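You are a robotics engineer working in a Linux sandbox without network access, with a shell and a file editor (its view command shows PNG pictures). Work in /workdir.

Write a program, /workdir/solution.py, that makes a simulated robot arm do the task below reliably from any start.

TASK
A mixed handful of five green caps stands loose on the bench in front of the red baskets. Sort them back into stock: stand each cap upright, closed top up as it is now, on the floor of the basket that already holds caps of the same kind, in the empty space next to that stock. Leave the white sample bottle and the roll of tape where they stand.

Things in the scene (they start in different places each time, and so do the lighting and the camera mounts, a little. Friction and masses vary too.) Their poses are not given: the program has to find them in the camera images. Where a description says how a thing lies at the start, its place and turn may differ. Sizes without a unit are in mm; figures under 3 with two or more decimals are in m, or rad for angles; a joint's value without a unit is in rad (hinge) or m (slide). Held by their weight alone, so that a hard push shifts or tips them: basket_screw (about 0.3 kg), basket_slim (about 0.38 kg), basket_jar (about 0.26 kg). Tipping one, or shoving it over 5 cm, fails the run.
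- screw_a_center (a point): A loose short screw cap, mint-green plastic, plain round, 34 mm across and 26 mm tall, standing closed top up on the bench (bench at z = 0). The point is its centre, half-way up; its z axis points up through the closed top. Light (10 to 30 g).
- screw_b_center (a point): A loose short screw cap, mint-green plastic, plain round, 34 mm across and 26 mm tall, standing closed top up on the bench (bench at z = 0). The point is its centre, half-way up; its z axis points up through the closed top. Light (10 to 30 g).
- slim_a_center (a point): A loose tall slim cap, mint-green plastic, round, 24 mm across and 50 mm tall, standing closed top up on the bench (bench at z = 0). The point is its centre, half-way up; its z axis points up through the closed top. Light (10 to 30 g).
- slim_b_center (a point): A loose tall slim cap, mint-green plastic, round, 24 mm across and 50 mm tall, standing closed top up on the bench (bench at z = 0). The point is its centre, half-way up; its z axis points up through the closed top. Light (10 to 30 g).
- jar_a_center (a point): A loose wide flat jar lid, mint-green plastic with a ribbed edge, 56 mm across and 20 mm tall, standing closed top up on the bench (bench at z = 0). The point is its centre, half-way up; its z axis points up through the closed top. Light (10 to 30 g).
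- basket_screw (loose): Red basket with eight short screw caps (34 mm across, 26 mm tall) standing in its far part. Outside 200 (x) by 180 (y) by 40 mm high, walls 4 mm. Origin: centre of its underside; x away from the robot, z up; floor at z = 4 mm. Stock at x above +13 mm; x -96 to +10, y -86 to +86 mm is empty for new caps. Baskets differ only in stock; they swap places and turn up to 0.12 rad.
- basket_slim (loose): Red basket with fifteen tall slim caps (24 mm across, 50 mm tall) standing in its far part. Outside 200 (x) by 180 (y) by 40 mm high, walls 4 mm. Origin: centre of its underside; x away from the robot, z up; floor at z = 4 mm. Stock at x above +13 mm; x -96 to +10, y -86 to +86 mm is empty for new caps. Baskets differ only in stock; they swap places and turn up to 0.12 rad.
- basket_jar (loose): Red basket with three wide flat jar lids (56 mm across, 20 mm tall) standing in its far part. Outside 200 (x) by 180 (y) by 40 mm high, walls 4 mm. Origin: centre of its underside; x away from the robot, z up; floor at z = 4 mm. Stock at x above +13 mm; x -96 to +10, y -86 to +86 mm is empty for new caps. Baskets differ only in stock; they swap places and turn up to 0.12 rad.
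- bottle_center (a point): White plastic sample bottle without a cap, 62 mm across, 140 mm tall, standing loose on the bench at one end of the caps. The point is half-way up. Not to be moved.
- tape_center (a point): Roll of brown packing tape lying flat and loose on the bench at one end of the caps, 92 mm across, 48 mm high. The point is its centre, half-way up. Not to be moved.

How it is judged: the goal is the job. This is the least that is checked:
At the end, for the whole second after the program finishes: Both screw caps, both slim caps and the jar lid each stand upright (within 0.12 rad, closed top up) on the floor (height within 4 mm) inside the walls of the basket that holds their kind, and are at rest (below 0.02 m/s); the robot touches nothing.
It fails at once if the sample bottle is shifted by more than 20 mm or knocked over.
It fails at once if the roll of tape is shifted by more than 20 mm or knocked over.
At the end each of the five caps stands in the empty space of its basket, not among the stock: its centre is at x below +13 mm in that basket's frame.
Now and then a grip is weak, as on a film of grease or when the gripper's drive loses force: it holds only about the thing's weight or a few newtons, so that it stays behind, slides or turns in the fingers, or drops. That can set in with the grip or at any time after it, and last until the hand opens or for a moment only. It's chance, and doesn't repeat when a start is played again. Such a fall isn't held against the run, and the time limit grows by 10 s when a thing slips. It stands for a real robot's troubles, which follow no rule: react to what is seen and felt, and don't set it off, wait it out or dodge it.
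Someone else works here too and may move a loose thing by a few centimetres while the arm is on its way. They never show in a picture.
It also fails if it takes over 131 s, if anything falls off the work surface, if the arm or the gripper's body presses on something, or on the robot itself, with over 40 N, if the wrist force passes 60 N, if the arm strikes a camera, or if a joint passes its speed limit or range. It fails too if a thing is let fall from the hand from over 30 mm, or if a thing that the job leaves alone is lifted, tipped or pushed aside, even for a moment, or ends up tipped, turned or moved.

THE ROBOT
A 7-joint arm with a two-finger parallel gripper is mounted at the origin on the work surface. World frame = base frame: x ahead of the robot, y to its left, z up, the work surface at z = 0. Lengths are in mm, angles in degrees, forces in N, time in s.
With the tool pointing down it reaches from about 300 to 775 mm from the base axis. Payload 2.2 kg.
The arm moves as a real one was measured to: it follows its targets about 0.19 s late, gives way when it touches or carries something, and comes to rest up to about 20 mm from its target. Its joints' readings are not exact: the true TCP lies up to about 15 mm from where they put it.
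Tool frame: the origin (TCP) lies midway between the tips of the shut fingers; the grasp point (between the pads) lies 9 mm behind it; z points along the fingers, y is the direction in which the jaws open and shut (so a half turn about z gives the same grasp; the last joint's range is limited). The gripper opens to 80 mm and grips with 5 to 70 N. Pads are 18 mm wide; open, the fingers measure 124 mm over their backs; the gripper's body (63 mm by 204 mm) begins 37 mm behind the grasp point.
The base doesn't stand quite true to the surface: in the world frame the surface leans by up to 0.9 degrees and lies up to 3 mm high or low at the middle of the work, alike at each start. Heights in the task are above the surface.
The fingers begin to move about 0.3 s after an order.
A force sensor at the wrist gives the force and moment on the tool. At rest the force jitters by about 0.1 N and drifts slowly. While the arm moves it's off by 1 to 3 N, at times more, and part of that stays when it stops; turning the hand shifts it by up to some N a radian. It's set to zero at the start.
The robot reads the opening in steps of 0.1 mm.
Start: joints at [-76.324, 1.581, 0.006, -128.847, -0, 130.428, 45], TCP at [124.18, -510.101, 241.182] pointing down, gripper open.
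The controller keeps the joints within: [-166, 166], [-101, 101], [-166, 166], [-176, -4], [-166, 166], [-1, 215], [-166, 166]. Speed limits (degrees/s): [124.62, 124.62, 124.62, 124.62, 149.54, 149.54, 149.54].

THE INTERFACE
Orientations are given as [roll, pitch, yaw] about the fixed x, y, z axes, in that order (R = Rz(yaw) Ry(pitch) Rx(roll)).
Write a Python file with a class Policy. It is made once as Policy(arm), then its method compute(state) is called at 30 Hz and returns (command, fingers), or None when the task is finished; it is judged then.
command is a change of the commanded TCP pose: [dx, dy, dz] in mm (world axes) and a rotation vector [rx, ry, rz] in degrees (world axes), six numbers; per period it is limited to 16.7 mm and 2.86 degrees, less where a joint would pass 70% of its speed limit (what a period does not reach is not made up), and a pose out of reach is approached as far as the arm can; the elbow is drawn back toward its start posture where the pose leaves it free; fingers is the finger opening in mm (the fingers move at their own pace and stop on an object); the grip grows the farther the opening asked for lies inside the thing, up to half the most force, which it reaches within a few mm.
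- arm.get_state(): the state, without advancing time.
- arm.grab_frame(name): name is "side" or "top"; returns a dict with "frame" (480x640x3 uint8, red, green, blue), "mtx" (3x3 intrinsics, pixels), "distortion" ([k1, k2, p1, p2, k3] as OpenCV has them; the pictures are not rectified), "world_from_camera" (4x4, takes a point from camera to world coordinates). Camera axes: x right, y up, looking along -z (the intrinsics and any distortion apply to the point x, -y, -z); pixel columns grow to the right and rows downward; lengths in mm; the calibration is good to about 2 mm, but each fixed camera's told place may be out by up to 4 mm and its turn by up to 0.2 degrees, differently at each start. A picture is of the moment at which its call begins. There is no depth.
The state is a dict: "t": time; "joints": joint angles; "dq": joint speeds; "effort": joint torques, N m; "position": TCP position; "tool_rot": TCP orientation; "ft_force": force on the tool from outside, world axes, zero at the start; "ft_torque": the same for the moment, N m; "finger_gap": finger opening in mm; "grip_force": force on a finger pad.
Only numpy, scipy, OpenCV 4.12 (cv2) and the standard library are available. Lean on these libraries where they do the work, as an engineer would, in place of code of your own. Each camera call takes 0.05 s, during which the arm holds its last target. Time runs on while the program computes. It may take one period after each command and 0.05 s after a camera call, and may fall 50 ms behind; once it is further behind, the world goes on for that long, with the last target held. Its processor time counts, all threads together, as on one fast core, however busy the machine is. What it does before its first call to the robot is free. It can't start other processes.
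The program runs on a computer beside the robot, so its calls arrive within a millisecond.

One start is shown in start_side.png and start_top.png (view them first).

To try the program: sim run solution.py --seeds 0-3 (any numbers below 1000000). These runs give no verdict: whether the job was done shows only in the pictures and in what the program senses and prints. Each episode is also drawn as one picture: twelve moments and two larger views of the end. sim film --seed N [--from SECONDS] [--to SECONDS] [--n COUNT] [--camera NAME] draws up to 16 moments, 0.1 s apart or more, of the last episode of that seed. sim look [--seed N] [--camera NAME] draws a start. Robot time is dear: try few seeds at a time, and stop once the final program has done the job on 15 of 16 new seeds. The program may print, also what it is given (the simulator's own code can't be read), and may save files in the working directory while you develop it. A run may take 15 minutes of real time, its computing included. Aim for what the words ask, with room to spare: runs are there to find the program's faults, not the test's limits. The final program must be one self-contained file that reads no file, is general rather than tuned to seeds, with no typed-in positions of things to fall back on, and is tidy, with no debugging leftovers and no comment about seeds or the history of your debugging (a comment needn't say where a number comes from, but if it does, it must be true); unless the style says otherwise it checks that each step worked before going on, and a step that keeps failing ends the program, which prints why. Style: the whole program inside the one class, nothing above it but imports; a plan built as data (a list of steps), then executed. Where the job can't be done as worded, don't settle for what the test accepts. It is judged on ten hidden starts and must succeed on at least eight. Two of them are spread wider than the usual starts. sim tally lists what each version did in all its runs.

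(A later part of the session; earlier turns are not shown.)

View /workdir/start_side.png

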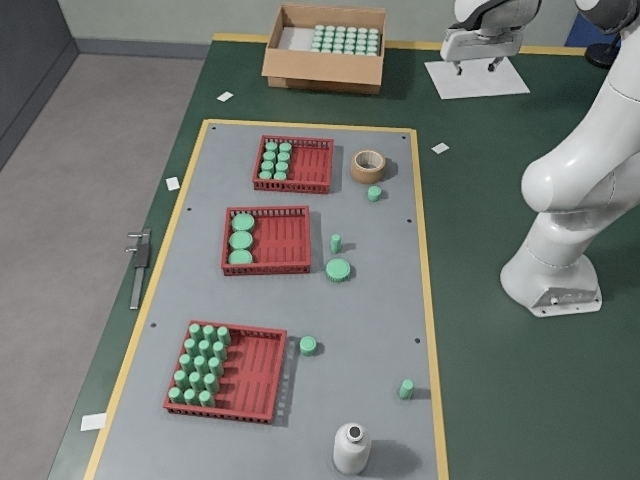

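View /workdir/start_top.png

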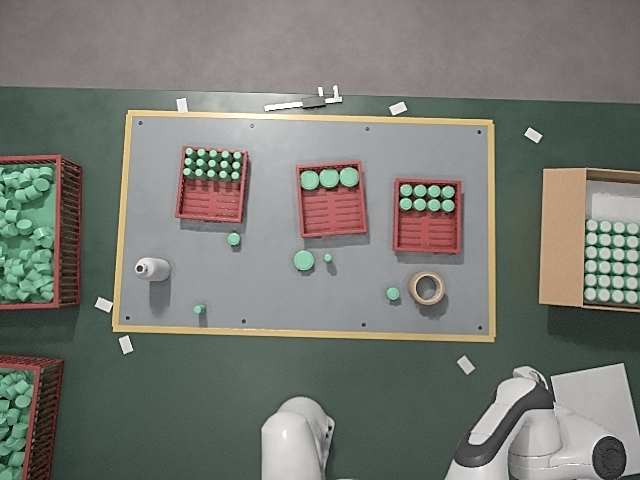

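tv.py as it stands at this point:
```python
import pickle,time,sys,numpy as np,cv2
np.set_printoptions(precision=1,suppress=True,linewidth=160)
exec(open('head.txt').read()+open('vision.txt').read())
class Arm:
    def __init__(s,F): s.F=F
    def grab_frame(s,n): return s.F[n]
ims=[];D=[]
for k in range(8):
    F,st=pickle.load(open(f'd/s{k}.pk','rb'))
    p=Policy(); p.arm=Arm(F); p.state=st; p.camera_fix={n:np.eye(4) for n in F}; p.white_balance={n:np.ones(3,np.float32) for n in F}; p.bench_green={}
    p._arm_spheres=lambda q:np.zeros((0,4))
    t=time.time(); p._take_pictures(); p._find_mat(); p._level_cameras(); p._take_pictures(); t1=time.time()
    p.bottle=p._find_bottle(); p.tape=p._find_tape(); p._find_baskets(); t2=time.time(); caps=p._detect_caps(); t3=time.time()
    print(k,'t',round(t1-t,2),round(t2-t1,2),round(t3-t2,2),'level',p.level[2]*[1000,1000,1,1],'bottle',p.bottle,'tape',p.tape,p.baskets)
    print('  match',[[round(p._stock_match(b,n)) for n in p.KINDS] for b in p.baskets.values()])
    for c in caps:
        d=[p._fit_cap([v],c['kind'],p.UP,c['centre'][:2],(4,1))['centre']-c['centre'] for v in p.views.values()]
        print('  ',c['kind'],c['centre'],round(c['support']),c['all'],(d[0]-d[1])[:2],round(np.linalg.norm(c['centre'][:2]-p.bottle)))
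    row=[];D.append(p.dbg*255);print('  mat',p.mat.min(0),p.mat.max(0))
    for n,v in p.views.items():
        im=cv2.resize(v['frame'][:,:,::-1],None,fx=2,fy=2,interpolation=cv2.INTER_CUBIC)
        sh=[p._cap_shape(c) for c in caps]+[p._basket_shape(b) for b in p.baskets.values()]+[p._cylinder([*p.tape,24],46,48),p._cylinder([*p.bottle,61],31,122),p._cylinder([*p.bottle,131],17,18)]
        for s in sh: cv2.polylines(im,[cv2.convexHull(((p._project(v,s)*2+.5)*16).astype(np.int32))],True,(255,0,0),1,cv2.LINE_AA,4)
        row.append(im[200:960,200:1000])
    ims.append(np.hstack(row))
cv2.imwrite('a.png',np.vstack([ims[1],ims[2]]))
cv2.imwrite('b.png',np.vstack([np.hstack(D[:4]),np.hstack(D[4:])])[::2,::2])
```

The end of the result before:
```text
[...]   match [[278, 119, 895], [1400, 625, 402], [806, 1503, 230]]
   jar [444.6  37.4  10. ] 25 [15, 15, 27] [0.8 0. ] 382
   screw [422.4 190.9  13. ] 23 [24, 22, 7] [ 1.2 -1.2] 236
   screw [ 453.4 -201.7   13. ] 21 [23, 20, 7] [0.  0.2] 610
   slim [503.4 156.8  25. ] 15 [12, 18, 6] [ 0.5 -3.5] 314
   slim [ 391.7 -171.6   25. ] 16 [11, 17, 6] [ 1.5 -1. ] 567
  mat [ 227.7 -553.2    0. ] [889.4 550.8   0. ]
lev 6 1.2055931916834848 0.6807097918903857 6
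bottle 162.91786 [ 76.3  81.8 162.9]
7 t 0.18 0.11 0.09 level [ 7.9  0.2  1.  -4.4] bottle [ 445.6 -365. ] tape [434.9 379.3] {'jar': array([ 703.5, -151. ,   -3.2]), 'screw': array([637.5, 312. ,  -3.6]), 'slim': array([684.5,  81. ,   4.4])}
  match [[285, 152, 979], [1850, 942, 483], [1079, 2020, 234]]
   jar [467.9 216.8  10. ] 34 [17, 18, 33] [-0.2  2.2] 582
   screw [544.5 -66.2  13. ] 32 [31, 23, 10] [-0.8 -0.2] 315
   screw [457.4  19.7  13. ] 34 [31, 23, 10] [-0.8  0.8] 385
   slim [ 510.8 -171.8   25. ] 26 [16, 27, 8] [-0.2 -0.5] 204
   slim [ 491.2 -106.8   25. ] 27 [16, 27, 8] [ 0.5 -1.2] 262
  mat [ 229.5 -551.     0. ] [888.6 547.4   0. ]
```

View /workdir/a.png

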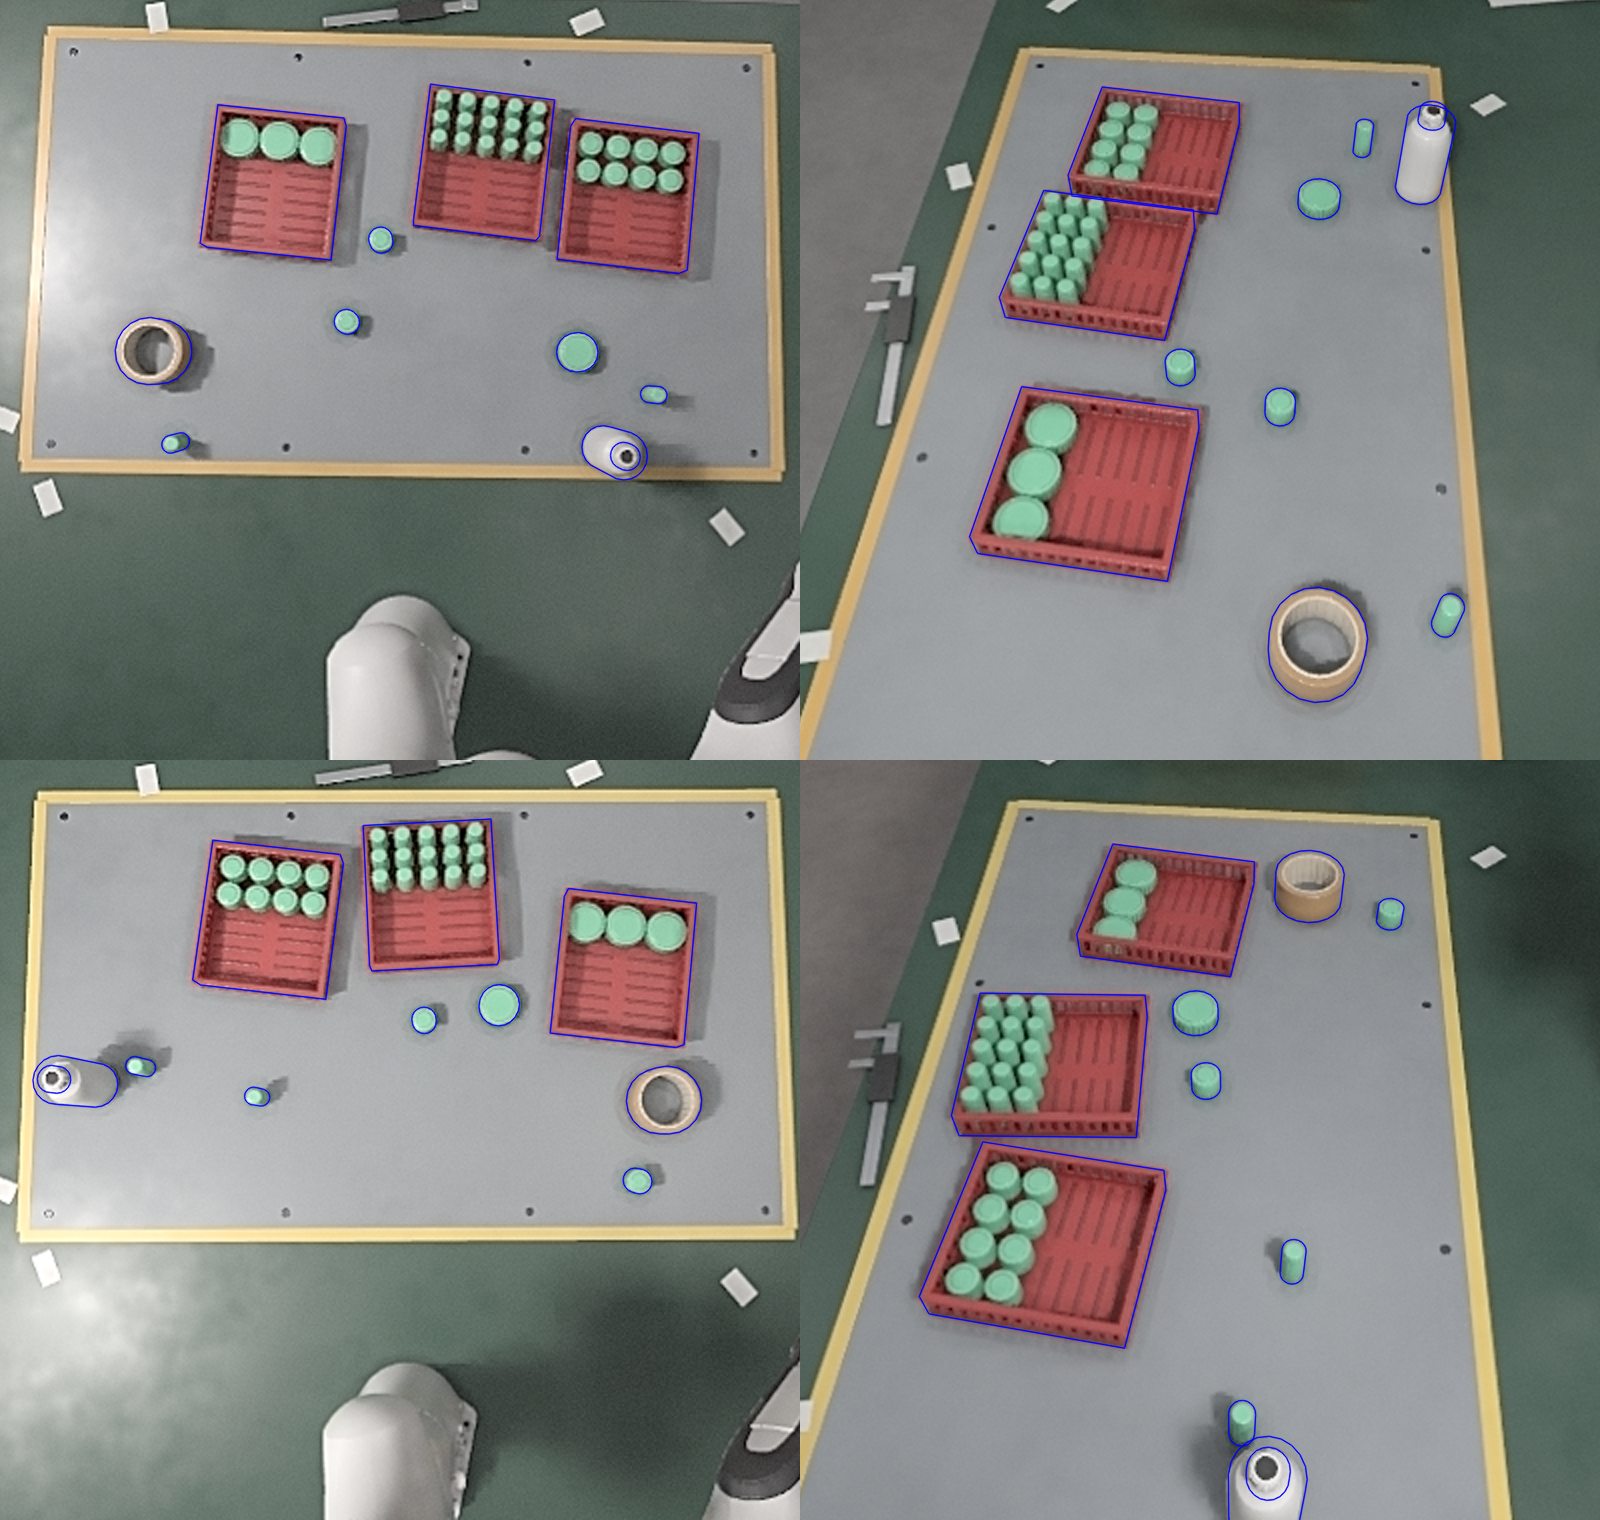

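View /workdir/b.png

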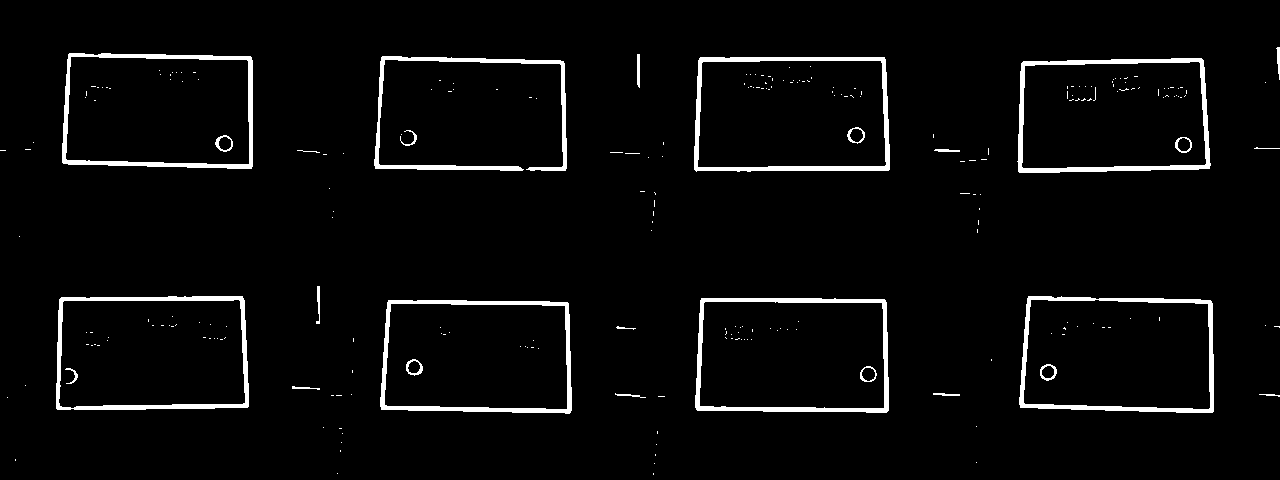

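```bash
cd /workdir; python3 - <<'E'
import re
s=open('vision.txt').read()
s=s.replace("        self.dbg=stripes\n","")
s=re.sub(r" *print\('(bottle|lev)'.*\n","",s)
s=s.replace("(contrast > 65)","(contrast > 95)")
s=s.replace('''        def misfit(x):
            a, b = (self._unproject({**view, "pose": fix @ view["pose"]}, pixels, 0)
                    for view, fix, pixels in zip((top, side), corrections(x)[1], spots))
            return np.r_[(a - b)[:, :2].ravel() / 0.7, x]

        fit = optimize.least_squares(misfit, np.zeros(15), loss="soft_l1", f_scale=2, ftol=1e-3)
        self.level, (self.camera_fix["top"], self.camera_fix["side"]) = corrections(fit.x)
''','''        def misfit(x):
            a, b = (self._unproject({**view, "pose": fix @ view["pose"]}, pixels, 0)
                    for view, fix, pixels in zip((top, side), corrections(x)[1], spots))
            return np.r_[(a - b)[:, :2].ravel() / 0.7, x]

        x = np.zeros(15)
        for loss in ("soft_l1", "cauchy"):
            x = optimize.least_squares(misfit, x, loss=loss, f_scale=2, ftol=1e-2).x
        self.level, (self.camera_fix["top"], self.camera_fix["side"]) = corrections(x)
''')
a=s.index('    def _sees('); b=s.index('    # ------------------------------------------------------------------ outline')
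s=s[:a]+'''    def _clear_views(self, xy, spheres, obstacles):
        """The views in which neither the arm's spheres nor the obstacles hide a cap at xy."""
        clear = []
        for name, view in self.views.items():
            point = np.array([*xy[:2], 20.0])
            pixel = self._project(view, point)
            if np.any(pixel < 15) or np.any(pixel > np.array(view["frame"].shape[1::-1]) - 15):
                continue
            ray = view["pose"][:3, 3] - point
            ray /= np.linalg.norm(ray)
            offset = spheres[:, :3] - point
            miss = np.linalg.norm(np.cross(offset, ray), axis=1) - spheres[:, 3]
            sight = point + np.arange(15, 160, 6)[:, None] * ray
            room = self._clearance(sight, obstacles)
            if miss.min() > 24 and room > {"top": 0, "side": 14}[name]:
                clear.append(view)
        return clear

'''+s[b:]
a=s.index('    def _detect_caps(')
s=s[:a]+'''    def _identify(self, views, xy):
        """The cap that best explains the green round a place, or None if none does."""
        fits = [self._fit_cap(views, name, self.UP, xy, (20, 4, 1)) for name in self.KINDS]
        cap = max(fits, key=lambda fit: fit["score"])
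        return cap if cap["support"] > 7 else None

    def _detect_caps(self):
        """All loose caps in clear view of a camera."""
        self._cap_signal()
        spheres, obstacles = self._arm_spheres(self.state["joints"]), self._obstacles([])
        rest = {name: cv2.GaussianBlur(view["cap"], (0, 0), 2) for name, view in self.views.items()}
        found = []
        for name, view in self.views.items():
            for _ in range(12):
                _, peak, _, pixel = cv2.minMaxLoc(rest[name])
                if peak < 15:
                    break
                cv2.circle(rest[name], pixel, 8, 0, -1)
                xy = self._unproject(view, pixel, 20)[0, :2]
                views = self._clear_views(xy, spheres, obstacles)
                cap = self._identify(views, xy) if any(v is view for v in views) else None
                if cap is None:
                    continue
                found.append(cap)
                for other, other_view in self.views.items():
                    rest[other][self._silhouette(other_view, self._cap_shape(cap), grow=3)] = 0
        return found

    def _look(self):
        """Takes pictures and updates whatever shows in them; marks the caps that were seen."""
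        self._take_pictures()
        spheres = self._arm_spheres(self.state["joints"])
        for name, basket in self.baskets.items():
            fit = self._refit_basket(basket)
            if fit is not None and np.abs(fit - basket).max() > 3:
                self.baskets[name] = fit
        mouth = np.array([*self.bottle, self.BOTTLE_HEIGHT])
        ray = self.views["top"]["pose"][:3, 3] - mouth
        miss = np.linalg.norm(np.cross(spheres[:, :3] - mouth, ray / np.linalg.norm(ray)), axis=1)
        bottle = self._find_bottle(self.bottle) if np.all(miss > spheres[:, 3] + 60) else None
        tape = self._find_tape(self.tape)
        self.bottle = self.bottle if bottle is None else bottle
        self.tape = self.tape if tape is None else tape
        if self.hold is None:
            self._track_caps(self._detect_caps(), spheres)

    def _track_caps(self, found, spheres):
        """Gives each known cap the nearest sighting of its kind."""
        for name in self.KINDS:
            known = [cap for cap in self.caps if cap["kind"] == name]
            sightings = [cap for cap in found if cap["kind"] == name]
            for cap in known:
                cap["seen"] = False
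            apart = np.array([[np.linalg.norm(cap["centre"] - new["centre"]) for new in sightings]
                              for cap in known])
            for row, column in zip(*optimize.linear_sum_assignment(np.sqrt(apart))):
                cap = known[row]
                if (apart[row, column] < 60 or cap["lost"]
                        or self._clear_views(cap["centre"], spheres, self._obstacles([]))):
                    cap.update(sightings[column], seen=True, lost=False)

'''
open('vision.txt','w').write(s)
h=open('head.txt').read()
h=h.replace("17.0, 122.0","16.0, 118.0")
h+='''    PERIOD, LAG = 1 / 30, 0.21
    SPEED, CARRY_SPEED, ACCELERATION, TURN_SPEED = 380.0, 260.0, 1100.0, 70.0
    HOVER = 72.0                # height that clears everything but the bottle
    RELEASE_MARGIN = 8.0        # how far each finger backs off a cap that is set down
    MAX_FAILURES = 4
    DEADLINE = 128.0

    def __init__(self, arm):
        self.arm = arm
        self.state = None
        self.views = {}
        self.camera_fix = {"top": np.eye(4), "side": np.eye(4)}
        self.white_balance = {"top": np.float32(1), "side": np.float32(1)}
        self.bench_green = {}
        self.level = np.eye(4)
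        self.mat = self.bottle = self.tape = None
        self.baskets, self.caps = {}, []
        self.arm_error = np.zeros(13)
        self.arm_evidence = []
        self.rest_joints = None
        self.target = None
        self.targets = collections.deque(maxlen=20)
        self.last_error = np.zeros(6)
        self.fingers = 80.0
        self.hold = self.grip = self.destination = None
        self.failures = collections.Counter()
        self.program = self._execute()

    def compute(self, state):
        self.state = state
        command = next(self.program, None)
        return None if command is None else (command, self.fingers)

'''
open('head.txt','w').write(h)
E
cat > plan.txt <<'E'
    # ------------------------------------------------------------------ the plan

    def _make_plan(self):
        """The steps that are left to do, as a list of (step, argument)."""
        if not self.caps:
            return [(self._survey, None)]
        sides = (-1, 0, 1)[len(self.arm_evidence):]
        plan = [(self._calibrate, side) for side in sides]
        held = self.hold and self.hold["cap"]
        if held:
            plan += [(self._carry, held), (self._set_down, held)]
        waiting = [cap for cap in self.caps if cap is not held and not self._is_sorted(cap)]
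        waiting.sort(key=lambda cap: (self.failures["_find", cap["name"]],
                                      -self.KINDS[cap["kind"]].height, -cap["centre"][1]))
        for cap in waiting:
            plan += [(step, cap) for step in (self._find, self._grasp, self._carry, self._set_down)]
        return plan + [(self._verify, None)]

    def _execute(self):
        """Runs the plan, and plans anew after the survey, a detour or a step that failed."""
        self._start_tracking()
        while True:
            for step, argument in self._make_plan():
                label = argument["name"] if isinstance(argument, dict) else argument
                title = step.__name__.strip("_") + ("" if label is None else f" {label}")
                try:
                    outcome = yield from step(argument)
                except self.StepFailed as failure:
                    print(f"{self.state['t']:.1f} s: {title} failed: {failure}")
                    self.failures[step.__name__, label] += 1
                    if self.failures[step.__name__, label] >= self.MAX_FAILURES:
                        print(f"Giving up: {title} keeps failing.")
                        return
                    yield from self._back_off()
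                    break
                if outcome == "done":
                    print(f"{self.state['t']:.1f} s: all five caps stand in their baskets.")
                    return
                if outcome == "replan":
                    break

    def _is_sorted(self, cap):
        """Whether a cap stands upright in the empty space of its basket."""
        return (not cap["lost"] and cap["axis"][2] > 0.9
                and self._basket_at(cap["centre"]) == cap["kind"]
                and self._in_basket_frame(self.baskets[cap["kind"]], cap["centre"])[0] < 8)

    # ------------------------------------------------------------------ the steps

    def _survey(self, _):
        """Finds everything while the arm is still out of the way."""
        yield from self._wait(0.05)
        self._take_pictures()
        self._find_mat()
        if np.array_equal(self.level, np.eye(4)):
            self._level_cameras()
            self._start_tracking()
        self._take_pictures()
        self.bottle, self.tape = self._find_bottle(), self._find_tape()
        if self.bottle is None or self.tape is None:
            raise self.StepFailed("the bottle or the tape was not found")
        self._find_baskets()
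        found = sorted(self._detect_caps(), key=lambda cap: -cap["score"])
        caps = []
        for name, kind in self.KINDS.items():
            best = [cap for cap in found if cap["kind"] == name][:kind.count]
            if len(best) < kind.count:
                raise self.StepFailed(f"found {len(best)} of {kind.count} {name} caps")
            caps += [dict(cap, name=f"{name} {i + 1}", lost=False) for i, cap in enumerate(best)]
        self.caps = caps
        return "replan"

    def _calibrate(self, side):
        """Learns the arm's error: touches the bench, and finds the shut pads in the side view."""
        self.fingers = 0.0
        pose = self._choose_touch(side)
        yield from self._travel(self._at_height(pose, self.HOVER))
        yield from self._move(self._at_height(pose, 26), speed=200)
        if not (yield from self._feel_down(-24, speed=35)):
            raise self.StepFailed("the bench was not felt")
        joints, reading = self.contact_joints, self._reading(self.contact_position)
        height = 9 * np.sin(np.radians(abs(pose[4]))) - reading[2]
        yield from self._move(self._at_height(self.target, self._tcp()[2] + 12), guard=None)
        yield from self._wait(0.45)
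        self._take_pictures()
        self.state = self.arm.get_state()
        guess = self._reading(self.state["position"]) + height * self.UP
        pads = guess + self._tool_rotation().apply(self._grid((-9, 9), (-7.6, 7.6), (-18, 0)))
        shift, falls = self._fit_outline([self.views["side"]], "dark", pads, (24, 5, 1.2))
        if np.median(falls) < 45:
            raise self.StepFailed("the finger pads were not seen")
        before = self._tcp()
        self.arm_evidence.append((self._error_basis(joints), [*shift[:2], height]))
        basis, errors = (np.concatenate(column) for column in zip(*self.arm_evidence))
        self.arm_error = np.linalg.solve(basis.T @ basis + 0.6 * np.eye(13), basis.T @ errors)
        self._shift_targets(self._tcp() - before)

    def _find(self, cap):
        """Takes a fresh look at a cap from close by, and chooses the grip."""
        for wide in (cap["lost"], True, True):
            self.grip = self._choose_grip(cap)
            self.fingers = self.grip["gap"]
            yield from self._travel(self._choose_lookout([cap]) if wide else self._choose_peek(cap))
            yield from self._wait(0.2)
            self._look()
            if cap["seen"]:
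                break
            cap["lost"] = True
        else:
            raise self.StepFailed("the cap is nowhere to be seen")
        if self._is_sorted(cap):
            return "replan"
        self.grip = self._choose_grip(cap)
        if self.grip["room"] < 3:
            raise self.StepFailed("there is no room for the hand")

    def _grasp(self, cap):
        """Comes down on a cap, grips it and lifts it."""
        pose, width = self.grip["pose"], 2 * self.KINDS[cap["kind"]].radius
        self.fingers = self.grip["gap"]
        yield from self._travel(self._at_height(pose, self.HOVER))
        yield from self._settle(2.5)
        yield from self._move(pose, speed=90, guard=7)
        yield from self._settle(1.5, guard=7)
        self.fingers = width - 9
        yield from self._wait(0.4)
        yield from self._fingers_rest()
        if abs(self.state["finger_gap"] - width) > 2.5:
            raise self.StepFailed(f"the fingers closed to {self.state['finger_gap']:.1f} mm")
        turn = self._rotation(pose).inv()
        self.hold = {"cap": cap, "attitude": self.grip["attitude"], "tilt": pose[4],
                     "centre": turn.apply(cap["centre"] - pose[:3]), "axis": turn.apply(cap["axis"])}

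    def _carry(self, cap):
        """Takes the held cap to just above the place where it is to stand."""
        for _ in range(3):
            self.destination = self._choose_destination(cap)
            above = self._at_height(self.destination, self._cruise_height(self.destination))
            yield from self._travel(above)
            baskets = dict(self.baskets)
            yield from self._wait(0.15)
            self._look()
            if all(self.baskets[name] is basket for name, basket in baskets.items()):
                return
        raise self.StepFailed("the baskets do not stay put")

    def _set_down(self, cap):
        """Lowers the cap until it is felt to stand, lets go and rises."""
        pose = self.destination
        yield from self._settle(2.5)
        yield from self._move(self._at_height(pose, pose[2] + 16), speed=110, guard=7)
        yield from self._feel_down(pose[2] - 8, speed=28)
        yield from self._wait(0.15)
        turn = self._rotation(pose)
        cap["centre"] = pose[:3] + turn.apply(self.hold["centre"])
        cap["axis"] = np.round(turn.apply(self.hold["axis"]), 6)
        self.hold = None
        self.fingers = 2 * (self.KINDS[cap["kind"]].radius + self.RELEASE_MARGIN)
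        yield from self._wait(0.45, hold_height=False)
        yield from self._fingers_rest()
        if self.state["finger_gap"] < self.fingers - 3:
            raise self.StepFailed("the fingers did not open")
        yield from self._move(self._at_height(self.target, self.HOVER + 8), speed=150, guard=None)
        return None if self._is_sorted(cap) else "replan"

    def _verify(self, _):
        """Moves out of the way and checks that every cap is seen where it belongs."""
        yield from self._travel(self._choose_lookout(self.caps))
        yield from self._wait(0.25)
        self._look()
        for cap in self.caps:
            cap["lost"] = not cap["seen"]
        astray = [cap["name"] for cap in self.caps if not self._is_sorted(cap)]
        if astray:
            raise self.StepFailed("not in place: " + ", ".join(astray))
        return "done"

    def _back_off(self):
        """After a failure: frees the fingers unless they hold a cap, and rises."""
        if not self.caps:
            return
        try:
            if self.hold is None and self.grip:
                self.fingers = max(self.fingers, self.grip["gap"])
                yield from self._wait(0.5, hold_height=False)
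            height = max(self.target[2], self._cruise_height(self.target))
            yield from self._move(self._at_height(self.target, height), speed=150, guard=None)
        except self.StepFailed as failure:
            print(f"{self.state['t']:.1f} s: while backing off: {failure}")

    # ------------------------------------------------------------------ choosing poses

    def _choose_touch(self, side):
        """A free spot on one side of the bench, with the pads facing the side camera."""
        middle = np.mean([cap["centre"] for cap in self.caps], axis=0)
        ys = [cap["centre"][1] for cap in self.caps] + [b[1] for b in self.baskets.values()]
        wish = np.array([middle[0], 0.75 * (min(ys) if side < 0 else max(ys)) * abs(side)])
        spots = self._free_spots(15)
        sight = self.views["side"]["pose"][:3, 3] - np.c_[spots, np.zeros(len(spots))]
        elevation = np.degrees(np.arctan2(sight[:, 2], np.hypot(sight[:, 0], sight[:, 1])))
        poses = np.c_[spots, np.zeros(len(spots)), np.degrees(np.arctan2(sight[:, 1], sight[:, 0])),
                      np.minimum(50 - elevation, 0)]
        obstacles = self._obstacles(self.caps)
        obstacles[:, 6] += 15
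        room = self._hand_room(poses, 0, obstacles, bench=False)
        ahead = poses[:, None, :3] + sight[:, None] * np.linspace(-0.03, 0.12, 12)[:, None]
        ahead[..., 2] = np.maximum(ahead[..., 2], 0)
        room = np.minimum(room, self._clearance(ahead, obstacles) - 10)
        cost = np.linalg.norm(spots - wish, axis=1) - 12 * np.minimum(room, 25)
        return self._reachable(poses, cost, skip=3 * self.failures["_calibrate", side])[1]

    def _free_spots(self, pitch):
        """A grid of places on the mat, outside the baskets and at a comfortable reach."""
        low, high = self.mat.min(axis=0), self.mat.max(axis=0)
        spots = self._grid(np.arange(low[0], high[0], pitch), np.arange(low[1], high[1], pitch))
        reach = np.linalg.norm(spots, axis=1)
        spots = spots[(reach > 340) & (reach < 600)]
        free = self._on_mat(spots) > 95
        for basket in self.baskets.values():
            free &= np.any(np.abs(self._in_basket_frame(basket, spots)) > self.BASKET_HALF + 25, 1)
        return spots[free]

    def _grip_poses(self, cap):
        """The ways to grip a cap: poses, the cap's attitude in the jaws' plane, and costs."""
        kind, axis = self.KINDS[cap["kind"]], cap["axis"]
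        shift = kind.grip_z + 9 - kind.height / 2
        if abs(axis[2]) > 0.9:
            point = cap["centre"] + shift * self.UP
            tilts = (0, -10, 10, -20, 20) if axis[2] > 0 else (0, -45, 45)
            ways = self._grid(np.arange(-180, 270, 15), tilts)
            attitude = np.where(axis[2] > 0, 0, np.copysign(180, ways[:, 1]))
        else:
            point = cap["centre"] + shift * axis + max(15.5 - kind.radius, 0) * self.UP
            heading = np.degrees(np.arctan2(axis[1], axis[0]))
            ways = np.array([(heading + 180 * half, tilt * (-1) ** half)
                             for half in (-2, -1, 0, 1, 2) for tilt in (45, 0)])
            attitude = 90 * np.round(np.cos(np.radians(ways[:, 0] - heading)))
        poses = np.c_[np.tile(point, (len(ways), 1)), ways]
        poses[:, :3] += self._rotation(poses).apply([0, 0, 9])
        lean = np.abs(poses[:, 4])
        return poses, attitude, 0.3 * lean if axis[2] > 0.9 else 6.0 * (lean == 0)

    def _choose_grip(self, cap):
        """The grip with the most room round the hand and the least turning."""
        poses, attitude, cost = self._grip_poses(cap)
        obstacles = self._obstacles([other for other in self.caps if other is not cap])
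        radius = self.KINDS[cap["kind"]].radius
        margins = np.minimum([14, 10, 7], 40 - radius)
        rooms = np.array([self._hand_room(poses, 2 * (radius + m), obstacles) for m in margins])
        merit = np.minimum(rooms, margins[:, None] + 2) + 0.1 * np.minimum(rooms, 30)
        cost = cost - merit.max(axis=0) + 0.012 * np.abs(poses[:, 3] - self.target[3])
        cost += 0.5 * np.abs(np.cos(np.radians(poses[:, 3]))) * (cap["axis"][2] > 0.9)
        index, pose = self._reachable(poses, cost)
        best = merit[:, index].argmax()
        return {"pose": pose, "attitude": attitude[index], "room": rooms[best, index],
                "gap": 2.0 * (radius + margins[best])}

    def _placing_poses(self, spots, tilt, floor):
        """Poses at every yaw that put the held cap down on each of the spots."""
        cap, yaws = self.hold["cap"], np.arange(-180, 270, 15)
        kind = self.KINDS[cap["kind"]]
        poses = np.zeros((len(spots) * len(yaws), 5))
        poses[:, :2] = np.repeat(spots, len(yaws), axis=0)
        poses[:, 3], poses[:, 4] = np.tile(yaws, len(spots)), tilt
        poses = poses[self._within_wrist_range(poses)]
        turn = self._rotation(poses)
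        standing = abs(turn[0].apply(self.hold["axis"])[2]) > 0.9
        poses[:, 2] = floor + (kind.height / 2 if standing else kind.radius)
        places = poses[:, :2].copy()
        poses[:, :3] -= turn.apply(self.hold["centre"])
        return poses, places

    def _choose_destination(self, cap):
        """Where to put the held cap: in its basket, or on the bench if it needs a new grip."""
        kind, basket = self.KINDS[cap["kind"]], self.baskets[cap["kind"]]
        obstacles = self._obstacles([other for other in self.caps if other is not cap])
        gap = 2 * (kind.radius + self.RELEASE_MARGIN)
        tilt = self.hold["tilt"]
        if self.hold["attitude"] == 0:
            local = self._grid(np.arange(-64, -19, 11), np.arange(-48, 49, 12))
            poses, places = self._placing_poses(basket[:2] + self._turn(local, basket[2]), tilt,
                                                self.FLOOR)
            room = self._hand_room(poses, gap, obstacles)
            local = np.abs(self._in_basket_frame(basket, places) - [-42, 0])
            cost = (0.12 * np.hypot(local[:, 0], local[:, 1] - 36 * (kind.count > 1))
                    + 0.012 * np.abs(poses[:, 3] - self.target[3]) - np.minimum(room, 14)
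                    + 0.1 * np.maximum(np.hypot(*places.T) - 730, 0))
            index, pose = self._reachable(poses, cost)
            if room[index] > (5 if tilt else 2):
                return pose
        elif tilt:
            tilt = -tilt
        poses, places = self._placing_poses(self._free_spots(40), tilt, 0)
        room = self._hand_room(poses, gap, obstacles)
        cost = (0.01 * np.linalg.norm(places - self.target[:2], axis=1)
                + 0.01 * np.abs(poses[:, 3] - self.target[3]) - np.minimum(room, 20))
        return self._reachable(poses, cost)[1]

    def _choose_peek(self, cap):
        """The pose nearest to the grip from which a camera sees the cap past the arm."""
        above = self._at_height(self.grip["pose"], self.HOVER)
        offsets = self._grid((-60, 0, 60), (0, -60, -120, -200, 120, 200, 280), (0, 50, 110))
        poses = above + np.c_[offsets, np.zeros((len(offsets), 2))]
        cost = np.linalg.norm(offsets, axis=1) + 0.5 * np.linalg.norm(
            poses[:, :3] - self.target[:3], axis=1)
        obstacles = self._obstacles([other for other in self.caps if other is not cap])
        room = self._hand_room(poses, self.fingers, obstacles)
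        usable = room >= min(room[~offsets.any(axis=1)][0], 20)
        for pose in poses[usable][np.argsort(cost[usable])]:
            joints = self._solve(pose)
            if joints is not None and self._clear_views(cap["centre"], self._arm_spheres(joints),
                                                        obstacles):
                return pose
        return self._choose_lookout([cap])

    def _choose_lookout(self, caps):
        """A nearby high pose from which both cameras see the most of the caps' surroundings."""
        spots = self._turn([340, 0], np.arange(-75, 76, 15))
        bearing = np.degrees(np.arctan2(spots[:, 1], spots[:, 0]))
        yaw = np.clip(self.target[3], bearing - 90, bearing + 180)
        poses = np.c_[spots, np.full(len(spots), 190.0), yaw, np.zeros(len(spots))]
        places = [cap["centre"][:2] + offset for cap in caps
                  for offset in (self._grid((-70, 0, 70), (-70, 0, 70)) if cap["lost"] else [0])]
        cost = np.linalg.norm(spots - self.target[:2], axis=1) / 1000
        for i, pose in enumerate(poses):
            joints = self._solve(pose)
            if joints is not None:
                spheres = self._arm_spheres(joints)
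                cost[i] -= sum(len(self._clear_views(xy, spheres, np.empty((0, 7)))) for xy in places)
        return self._reachable(poses, cost)[1]

    def _reachable(self, poses, cost, skip=0):
        """The index and pose of the cheapest of the poses that the arm can take."""
        order = np.argsort(cost)
        for index in order[self._within_wrist_range(poses[order])][skip:skip + 60]:
            if self._solve(poses[index]) is not None:
                return index, poses[index]
        raise self.StepFailed("no pose for it is within reach")

    @staticmethod
    def _within_wrist_range(poses):
        """Which poses keep the last joint clear of its stops."""
        twist = poses[:, 3] - np.degrees(np.arctan2(poses[:, 1], poses[:, 0]))
        return (twist > -100) & (twist < 190)

    # ------------------------------------------------------------------ clearances

    def _obstacles(self, caps):
        """Everything on the bench as upright rounded boxes.

        A row is x, y, turn, half length, half width, corner radius, height.
        """
        rows = [[*self.tape, 0, 0, 0, self.TAPE_RADIUS, self.TAPE_HEIGHT],
                [*self.bottle, 0, 0, 0, self.BOTTLE_RADIUS, self.SHOULDER_HEIGHT],
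                [*self.bottle, 0, 0, 0, self.NECK_RADIUS, self.BOTTLE_HEIGHT]]
        for name, basket in self.baskets.items():
            parts = [(x, 0, 4, 90, self.BASKET_HEIGHT) for x in (-96, 96)]
            parts += [(0, y, 100, 4, self.BASKET_HEIGHT) for y in (-86, 86)]
            parts.append((55, 0, 55 - self.STOCK_X, 86, self.FLOOR + self.KINDS[name].height))
            rows += [[*(basket[:2] + self._turn([x, y], basket[2])), basket[2], dx, dy, 0, height]
                     for x, y, dx, dy, height in parts]
        for cap in caps:
            shape = self._cap_shape(cap) - cap["centre"]
            rows.append([*cap["centre"][:2], 0, 0, 0, np.hypot(*shape[:, :2].T).max(),
                         cap["centre"][2] + shape[:, 2].max()])
        return np.array(rows, float)

    @staticmethod
    def _clearance(points, obstacles):
        """The least distance from each set of points to the obstacles; height counts double."""
        x, y, z = np.moveaxis(points.astype(np.float32), -1, 0)
        least = np.full(x.shape[:-1], 100.0)
        reach = (x.min() - 60, x.max() + 60), (y.min() - 60, y.max() + 60), z.min() - 30
        for cx, cy, turn, dx, dy, radius, height in obstacles.tolist():
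            size = max(dx, dy) + radius
            if (height < reach[2] or not reach[0][0] - size < cx < reach[0][1] + size
                    or not reach[1][0] - size < cy < reach[1][1] + size):
                continue
            cos, sin = float(np.cos(np.radians(turn))), float(np.sin(np.radians(turn)))
            u = np.maximum(np.abs((x - cx) * cos + (y - cy) * sin) - dx, 0)
            v = np.maximum(np.abs((y - cy) * cos - (x - cx) * sin) - dy, 0)
            distance = np.maximum(np.sqrt(u * u + v * v) - radius, 2 * (z - height))
            least = np.minimum(least, distance.min(axis=-1))
        return least

    def _hand_room(self, poses, gap, obstacles, bench=True):
        """The room round the hand, and round what it holds, at each pose."""
        sides = np.array([-1, 1])[:, None]
        parts = [self._grid((-9, 0, 9), (sides * (gap / 2 + np.array([0, 15]))).ravel(), [0]),
                 self._grid((-10, 10), sides.ravel() * (gap / 2 + 22), (-20, -33)),
                 self._grid((-31.5, -10, 10, 31.5), np.linspace(-102, 102, 15), [-46]),
                 self._grid((-45, 45), np.linspace(-102, 102, 11), [-112])]
        if self.hold:
            kind = self.KINDS[self.hold["cap"]["kind"]]
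            parts.append(self._cylinder(self.hold["centre"], kind.radius, kind.height,
                                        self.hold["axis"])[::2])
        points = poses[:, None, :3] + np.vstack(parts) @ self._rotation(poses).inv().as_matrix()
        room = self._clearance(points, obstacles)
        if bench:
            body = points[:, len(parts[0]) + len(parts[1]):][:, :len(parts[2]), 2]
            room = np.minimum(room, 2 * body.min(axis=1))
        return room

    # ------------------------------------------------------------------ kinematics

    @staticmethod
    def _rotation(pose):
        pose = np.asarray(pose)
        angles = np.stack([np.full(pose.shape[:-1], 180.0), pose[..., 4], pose[..., 3]], axis=-1)
        return Rotation.from_euler("xyz", angles, degrees=True)

    @staticmethod
    def _at_height(pose, z):
        return np.array([pose[0], pose[1], z, pose[3], pose[4]])

    def _frames(self, joints):
        """The frames of the seven joints and of the tool."""
        frames, frame = [], np.eye(4)
        table = (*self.DH, (0, self.WRIST_TO_TCP, 0))
        for (a, d, alpha), angle in zip(table, np.radians([*joints, -45])):
            c, s, ca, sa = np.cos(angle), np.sin(angle), float(alpha == 0), alpha / 90
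            frame = frame @ [[c, -s, 0, a], [s * ca, c * ca, -sa, -d * sa],
                             [s * sa, c * sa, ca, d * ca], [0, 0, 0, 1]]
            frames.append(frame)
        return np.array(frames)

    @staticmethod
    def _jacobian(frames):
        """The tool's motion (mm, degrees) per degree of each joint."""
        axes = frames[:7, :3, 2]
        return np.hstack([np.radians(np.cross(axes, frames[7, :3, 3] - frames[:7, :3, 3])), axes]).T

    def _solve(self, pose):
        """Joint angles for a pose, or None if it is out of reach or close to a joint's limit."""
        joints, goal = self.rest_joints.copy(), self._rotation(pose).as_matrix()
        joints[0] = np.degrees(np.arctan2(pose[1], pose[0]))
        joints[6] = 45 + joints[0] - pose[3]
        for _ in range(15):
            frames = self._frames(joints)
            turn = np.degrees(cv2.Rodrigues(goal @ frames[7, :3, :3].T)[0][:, 0])
            error = np.r_[pose[:3] - frames[7, :3, 3], turn]
            if np.abs(error).max() < 1:
                spare = np.minimum(joints - self.LIMITS[:, 0], self.LIMITS[:, 1] - joints)
                wrist_unflipped = joints[5] < 185 and abs(joints[4]) < 100
                return joints if spare.min() > 8 and wrist_unflipped else None
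            step = np.linalg.lstsq(self._jacobian(frames), error, rcond=None)[0]
            joints += step / max(1, np.abs(step).max() / 25)
        return None

    def _arm_spheres(self, joints):
        """Spheres [x, y, z, radius] that cover the arm."""
        frames = self._frames(joints)
        parts = [(7, (0, y, z), 36) for y in (-75, -37, 0, 37, 75) for z in (-68, -105)]
        parts += [(7, (0, y, -22), 22) for y in (-42, 0, 42)]
        parts += [(7, (0, 0, z), 52) for z in (-140, -190, -240)]
        parts += [(4, (0, y, z), 62) for y in (0, 70) for z in (0, -70, -140)]
        parts += [(4, (0, 0, z), 70) for z in (-210, -280)]
        parts += [(3, (0, 0, z), 75) for z in (-50, 50)]
        parts += [(2, (0, 0, z), 75) for z in (-40, -130, -220, -316)]
        return np.array([[*(frames[i] @ [*centre, 1])[:3], radius] for i, centre, radius in parts])

    def _error_basis(self, joints):
        """How typical joint offsets and a typical shift and turn of the cameras move the TCP."""
        frames = self._frames(joints)
        lever = frames[7, :3, 3] - self.views["top"]["pose"][:3, 3] * [1, 1, 0]
        return np.hstack([0.3 * self._jacobian(frames)[:3], 4 * np.eye(3),
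                          np.radians(0.25) * np.cross(np.eye(3), lever).T])

    def _reading(self, position):
        """A position that the arm reports, in the bench frame."""
        return self.level[:3, :3] @ position + self.level[:3, 3]

    def _tcp(self):
        """The best estimate of the true TCP."""
        position = self._reading(self.state["position"])
        if self.arm_evidence:
            position += self._error_basis(self.state["joints"]) @ self.arm_error
        return position

    def _tool_rotation(self):
        return Rotation.from_euler("xyz", self.state["tool_rot"], degrees=True)

    # ------------------------------------------------------------------ motion

    def _start_tracking(self):
        self.rest_joints = np.array(self.state["joints"], float)
        self.target = np.r_[self._tcp(), self.state["tool_rot"][2], 0.0]
        self.targets.clear()
        self.targets.append(np.r_[self.state["t"], self.target])

    def _shift_targets(self, shift):
        """Moves the target and its history without moving the arm."""
        self.target = self.target + np.r_[shift, 0, 0]
        for entry in self.targets:
            entry[1:4] += shift

    def _tick(self, target, hold_height=True):
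        """One period: moves the target, and steers out the arm's error from where it should be."""
        history = np.array(self.targets)
        due = np.array([np.interp(self.state["t"] - self.LAG, history[:, 0], column)
                        for column in history[:, 1:].T])
        turn = (self._rotation(due) * self._tool_rotation().inv()).as_rotvec(degrees=True)
        error = np.r_[np.clip(due[:3] - self._tcp(), -6, 6), np.clip(turn, -1.5, 1.5)]
        error[2] *= hold_height
        turn = (self._rotation(target) * self._rotation(self.target).inv()).as_rotvec(degrees=True)
        command = np.r_[target[:3] - self.target[:3], turn]
        command += 3.0 * self.PERIOD * error + 0.4 * (error - self.last_error)
        self.last_error, self.target = error, np.array(target, float)
        self.targets.append(np.r_[self.state["t"], target])
        yield command
        self._check_hold()

    def _check_hold(self):
        """Raises if the held cap has left the fingers."""
        if self.hold is None:
            return
        cap = self.hold["cap"]
        if self.state["finger_gap"] < 2 * self.KINDS[cap["kind"]].radius - 4:
            cap["centre"] = np.r_[self._tcp()[:2], cap["centre"][2]]
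            cap["lost"], self.hold = True, None
            raise self.StepFailed("the cap slipped out of the fingers")

    def _wait(self, seconds, hold_height=True):
        for _ in range(round(seconds / self.PERIOD)):
            yield from self._tick(self.target, hold_height)

    def _fingers_rest(self):
        """Waits for the fingers to stop."""
        gaps = collections.deque(maxlen=4)
        for _ in range(45):
            gaps.append(self.state["finger_gap"])
            if len(gaps) == 4 and np.ptp(gaps) < 0.35:
                return
            yield from self._tick(self.target, hold_height=False)

    def _check_force(self, zero, guard):
        """If the hand has run into something, takes the push off it and raises."""
        if guard and np.linalg.norm(self.state["ft_force"] - zero) > guard:
            yield from self._tick(np.r_[self._tcp(), self.target[3:]], hold_height=False)
            raise self.StepFailed("the hand ran into something")

    def _settle(self, tolerance, guard=15):
        """Waits until the TCP stays near its target."""
        zero, calm = np.array(self.state["ft_force"]), 0
        for _ in range(50):
            error = np.linalg.norm(self._tcp() - self.target[:3])
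            calm = calm + 1 if error < tolerance else 0
            if calm >= 3:
                return
            yield from self._check_force(zero, guard)
            yield from self._tick(self.target)
        if error > tolerance + 3:
            raise self.StepFailed(f"the hand stays {error:.0f} mm from its target")

    def _move(self, goal, speed=SPEED, guard=15):
        """Moves the target straight to a pose, speeding up and slowing down smoothly."""
        start, zero = self.target, np.array(self.state["ft_force"])
        distance, angle = np.linalg.norm(goal[:3] - start[:3]), np.linalg.norm(goal[3:] - start[3:])
        if distance < 0.01 and angle < 0.01:
            return
        cruise = max(distance / speed, angle / self.TURN_SPEED, np.sqrt(distance / self.ACCELERATION))
        ramp = max(distance / cruise / self.ACCELERATION, angle / cruise / 250)
        pace = np.convolve(*(np.ones(int(span / self.PERIOD) + 1) for span in (cruise, ramp)))
        for share in np.cumsum(pace) / pace.sum():
            yield from self._check_force(zero, guard)
            yield from self._tick(start + share * (goal - start))

    def _feel_down(self, lowest, speed):
        """Sinks until something is felt, then takes the push off it. Returns whether it was."""
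        forces = collections.deque(maxlen=14)
        for _ in range(120):
            forces.append(self.state["ft_force"][2])
            if forces[-1] - np.median(forces) > 3.5:
                self.contact_joints = self.state["joints"]
                self.contact_position = self.state["position"]
                yield from self._tick(self._at_height(self.target, self._tcp()[2]), False)
                return True
            if self._tcp()[2] < lowest + 1.5:
                break
            z = max(self.target[2] - speed * self.PERIOD, lowest)
            yield from self._tick(self._at_height(self.target, z))
        return False

    def _cruise_height(self, pose):
        """The TCP height at which the hand and what it holds pass over the baskets."""
        if self.hold is None:
            return self.HOVER
        kind = self.KINDS[self.hold["cap"]["kind"]]
        shape = self._cylinder(self.hold["centre"], kind.radius, kind.height, self.hold["axis"])
        return self.BASKET_HEIGHT + 12 - self._rotation(pose).apply(shape)[:, 2].min()

    def _travel(self, goal):
        """Goes to a pose by the first route that is clear: straight, round or over things."""
        start, held = self.target, self.hold and self.hold["cap"]
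        obstacles = self._obstacles([cap for cap in self.caps if cap is not held])
        gap = max(self.fingers, self.state["finger_gap"])
        low = max(self._cruise_height(start), self._cruise_height(goal))
        detours = [None, *self._turn([110, 0], np.arange(0, 360, 45))]
        options = [*itertools.product((low, low + 16), detours), (low + self.BOTTLE_HEIGHT - 20, None)]
        for height, detour in options:
            route = [self._at_height(pose, max(pose[2], height)) for pose in (start, goal)]
            if detour is not None:
                route.insert(1, (route[0] + route[1]) / 2 + [*detour, 0, 0, 0])
            path = np.vstack([np.linspace(a, b, 30) for a, b in zip(route, route[1:])])
            room = self._hand_room(path, gap, obstacles)
            reach = np.hypot(path[:, 0], path[:, 1])
            if (room.min() >= min(20, room[0] - 1, room[-1] - 1) and room.min() > 2
                    and (detour is None or 290 < reach.min() and reach.max() < 760)):
                break
        for waypoint in (*route, goal):
            yield from self._move(waypoint, self.CARRY_SPEED if held else self.SPEED)

E
cat head.txt plan.txt vision.txt > solution.py
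cat > dbg_tail.txt <<'E'

import pickle as _pk, time as _time
_Base=Policy
np.set_printoptions(precision=1,suppress=True,linewidth=170)
class Policy(_Base):
    def __init__(s,arm):
        s.L=[];s.S=[];s.cur=''
        for n in('_survey','_calibrate','_find','_grasp','_carry','_set_down','_verify'):
            setattr(s,n,s._wrap(n))
        super().__init__(arm)
    def _wrap(s,n):
        f=getattr(_Base,n)
        def g(a):
            s.cur=n; t0=s.state['t']
            if n=='_calibrate': old=s.arm_error.copy()
            r=yield from f(s,a)
            x=''
            if n=='_survey': x=f"bottle {s.bottle} "+' '.join(f"{c['name']}{c['centre'][:2]}" for c in s.caps)
            if n=='_calibrate': B,e=s.arm_evidence[-1]; x=f'{s.target} err {np.array(e)} pred {B@old} fit {B@s.arm_error}'
            if n=='_find': x=f"{a['centre']} {a['axis']} {s.grip['pose'][2:]} room {s.grip['room']:.0f} gap {s.grip['gap']} peek {s.target[:3]-s.grip['pose'][:3]}"
            if n=='_grasp': x=f"err {s._tcp()-s.target[:3]} gap {s.state['finger_gap']:.1f} F {s.state['grip_force']:.0f}"
            if n=='_carry': x=f"{s.destination}"
            if n=='_set_down': x=f"felt {s.felt}"; a['exp']=a['centre'].copy()
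            if n=='_verify': x=' '.join(f"{c['name']}{s._in_basket_frame(s.baskets[c['kind']],c['centre'])}d{(c['centre']-c.get('exp',0))[:2]}" for c in s.caps)
            if VERB or n in('_survey','_verify'): print(f"{t0:.1f}-{s.state['t']:.1f} {n} {a['name'] if isinstance(a,dict) else ''} {x}")
            return r
        g.__name__=n
        return g
    def _feel_down(s,*a,**k):
        r=yield from super()._feel_down(*a,**k)
        s.felt=(r,(s._tcp()-s.destination[:3]) if s.destination is not None else 0)
        return r
    def _take_pictures(s):
        super()._take_pictures()
        s.S.append(({n:{k:v[k] for k in('frame','mtx','distortion','world_from_camera','pose')} for n,v in s.views.items()},s.state,s.cur,[dict(c) for c in s.caps],dict(s.baskets),s.bottle,s.tape,s._tcp()))
    def compute(s,st):
        try: c=super().compute(st)
        except Exception:
            import traceback; print(traceback.format_exc()); c=None
        if c is not None: s.L.append(np.r_[st['t'],s.target,s._tcp(),st['ft_force'],st['finger_gap'],st['grip_force'],st['joints'],s.last_error,c[0]])
        if c is None or 130.5<st['t']<130.55:
            k='%d_%d'%tuple(abs(s.views['top']['world_from_camera'][:2,3]))
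            print('log',k); _pk.dump((np.array(s.L),s.S,s.mat,s.white_balance,s.camera_fix),open(f'/workdir/d/r{k}.pk','wb'))
        return c
E
(cat solution.py dbg_tail.txt; echo VERB=1) > dbg.py; sim run dbg.py --seeds 3
```

```text
seed 3: ran (75.14 s, 0.61 s of it while the program computed)
  peaks (forces smoothed over 0.04 s; joint_speed as a share of its limit): {'wrist_N': 22.85, 'joint_speed': 0.71}; upsets: ['screw_a was moved 25 mm at 2.8 s']
  printed:
    0.0-0.1 _survey  bottle [418. 389.] screw 1[512.1  -0.3] screw 2[439.3 217.3] slim 1[ 453.6 -129.6] slim 2[409.5 107.9] jar 1[ 452.3 -310.7]
    0.1-5.1 _calibrate  [ 391.4 -223.7   12.4   86.9    0. ] err [-5.3 -0.9 -4.6] pred [0. 0. 0.] fit [-5.3 -0.9 -4.5]
    5.1-8.6 _calibrate  [365.9   2.5  13.   83.4  -4.1] err [-5.7 -1.6 -4.4] pred [-4.8 -1.9 -4. ] fit [-5.5 -1.7 -4.3]
    8.6-12.0 _calibrate  [381.8 182.1  13.8  82.8 -11.9] err [-5.  -2.5 -5.4] pred [-5.3 -2.3 -4.5] fit [-5.1 -2.5 -5.1]
    12.0-13.2 _find slim 2 [409.3 108.5  25. ] [0. 0. 1.] [26. 90.  0.] room 71 gap 52.0 peek [ 0.1 -0.7 96. ]
    13.2-18.3 _grasp slim 2 err [ 0.4  0.1 -0.1] gap 23.3 F 35
    18.3-20.2 _carry slim 2 [546.8 369.6  30.  120.    0. ]
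    20.2-23.9 _set_down slim 2 felt (True, array([-0.5, -0.2,  2.7]))
    23.9-25.8 _find slim 1 [ 453.4 -128.1   25. ] [0. 0. 1.] [ 26. 120.   0.] room 64 gap 52.0 peek [-0.1 -1.8 46. ]
    25.8-29.7 _grasp slim 1 err [ 0.3 -0.1 -0.2] gap 23.3 F 35
    29.7-32.2 _carry slim 1 [540.8 297.9  30.  120.    0. ]
    32.2-35.8 _set_down slim 1 felt (True, array([-0.2, -0.1,  2.4]))
    35.8-37.0 _find screw 2 [439.1 216.8  13. ] [0. 0. 1.] [ 8. 75.  0.] room 28 gap 62.0 peek [  0.2   0.5 114. ]
    37.0-42.2 _grasp screw 2 err [ 0.  -0.2  0.1] gap 33.4 F 35
    42.2-44.1 _carry screw 2 [657.9  49.4  12.   30.    0. ]
    44.1-48.0 _set_down screw 2 felt (True, array([-0.2, -0.3,  1. ]))
    48.0-49.0 _find screw 1 [499.1  20.7  13. ] [0. 0. 1.] [ 8. 30.  0.] room 28 gap 62.0 peek [  0.  -59.4  64. ]
    49.0-53.5 _grasp screw 1 err [0.1 0.  0. ] gap 33.4 F 35
    53.5-55.4 _carry screw 1 [656.9  97.3  12.  -45.    0. ]
    55.4-59.3 _set_down screw 1 felt (True, array([-0.7, -0.1,  1.9]))
    59.3-61.1 _find jar 1 [ 452.3 -311.1   10. ] [0. 0. 1.] [ 7. 45.  0.] room 27 gap 80.0 peek [  0.1   0.3 115. ]
    61.1-66.2 _grasp jar 1 err [ 0.3 -0.2 -0. ] gap 55.3 F 35
    66.2-68.0 _carry jar 1 [ 648.6 -150.1   11.    15.     0. ]
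    68.0-72.0 _set_down jar 1 felt (True, array([ 1.2, -0. ,  1.6]))
    72.0-73.5 _verify  screw 1[-39.8  34.3]d[ 2.3 -1.7] screw 2[-38.4 -12.2]d[ 3.6 -0.1] slim 1[-39.1 -39.2]d[ 2.6 -3.4] slim 2[-40.1  34.5]d[ 1.8 -1.7] jar 1[-40.  -1.]d[ 2. -1.]
    73.5 s: all five caps stand in their baskets.
    log 404_35
seed 3 drawn, picture: /workdir/pics/film_10_3.png
1 run
```

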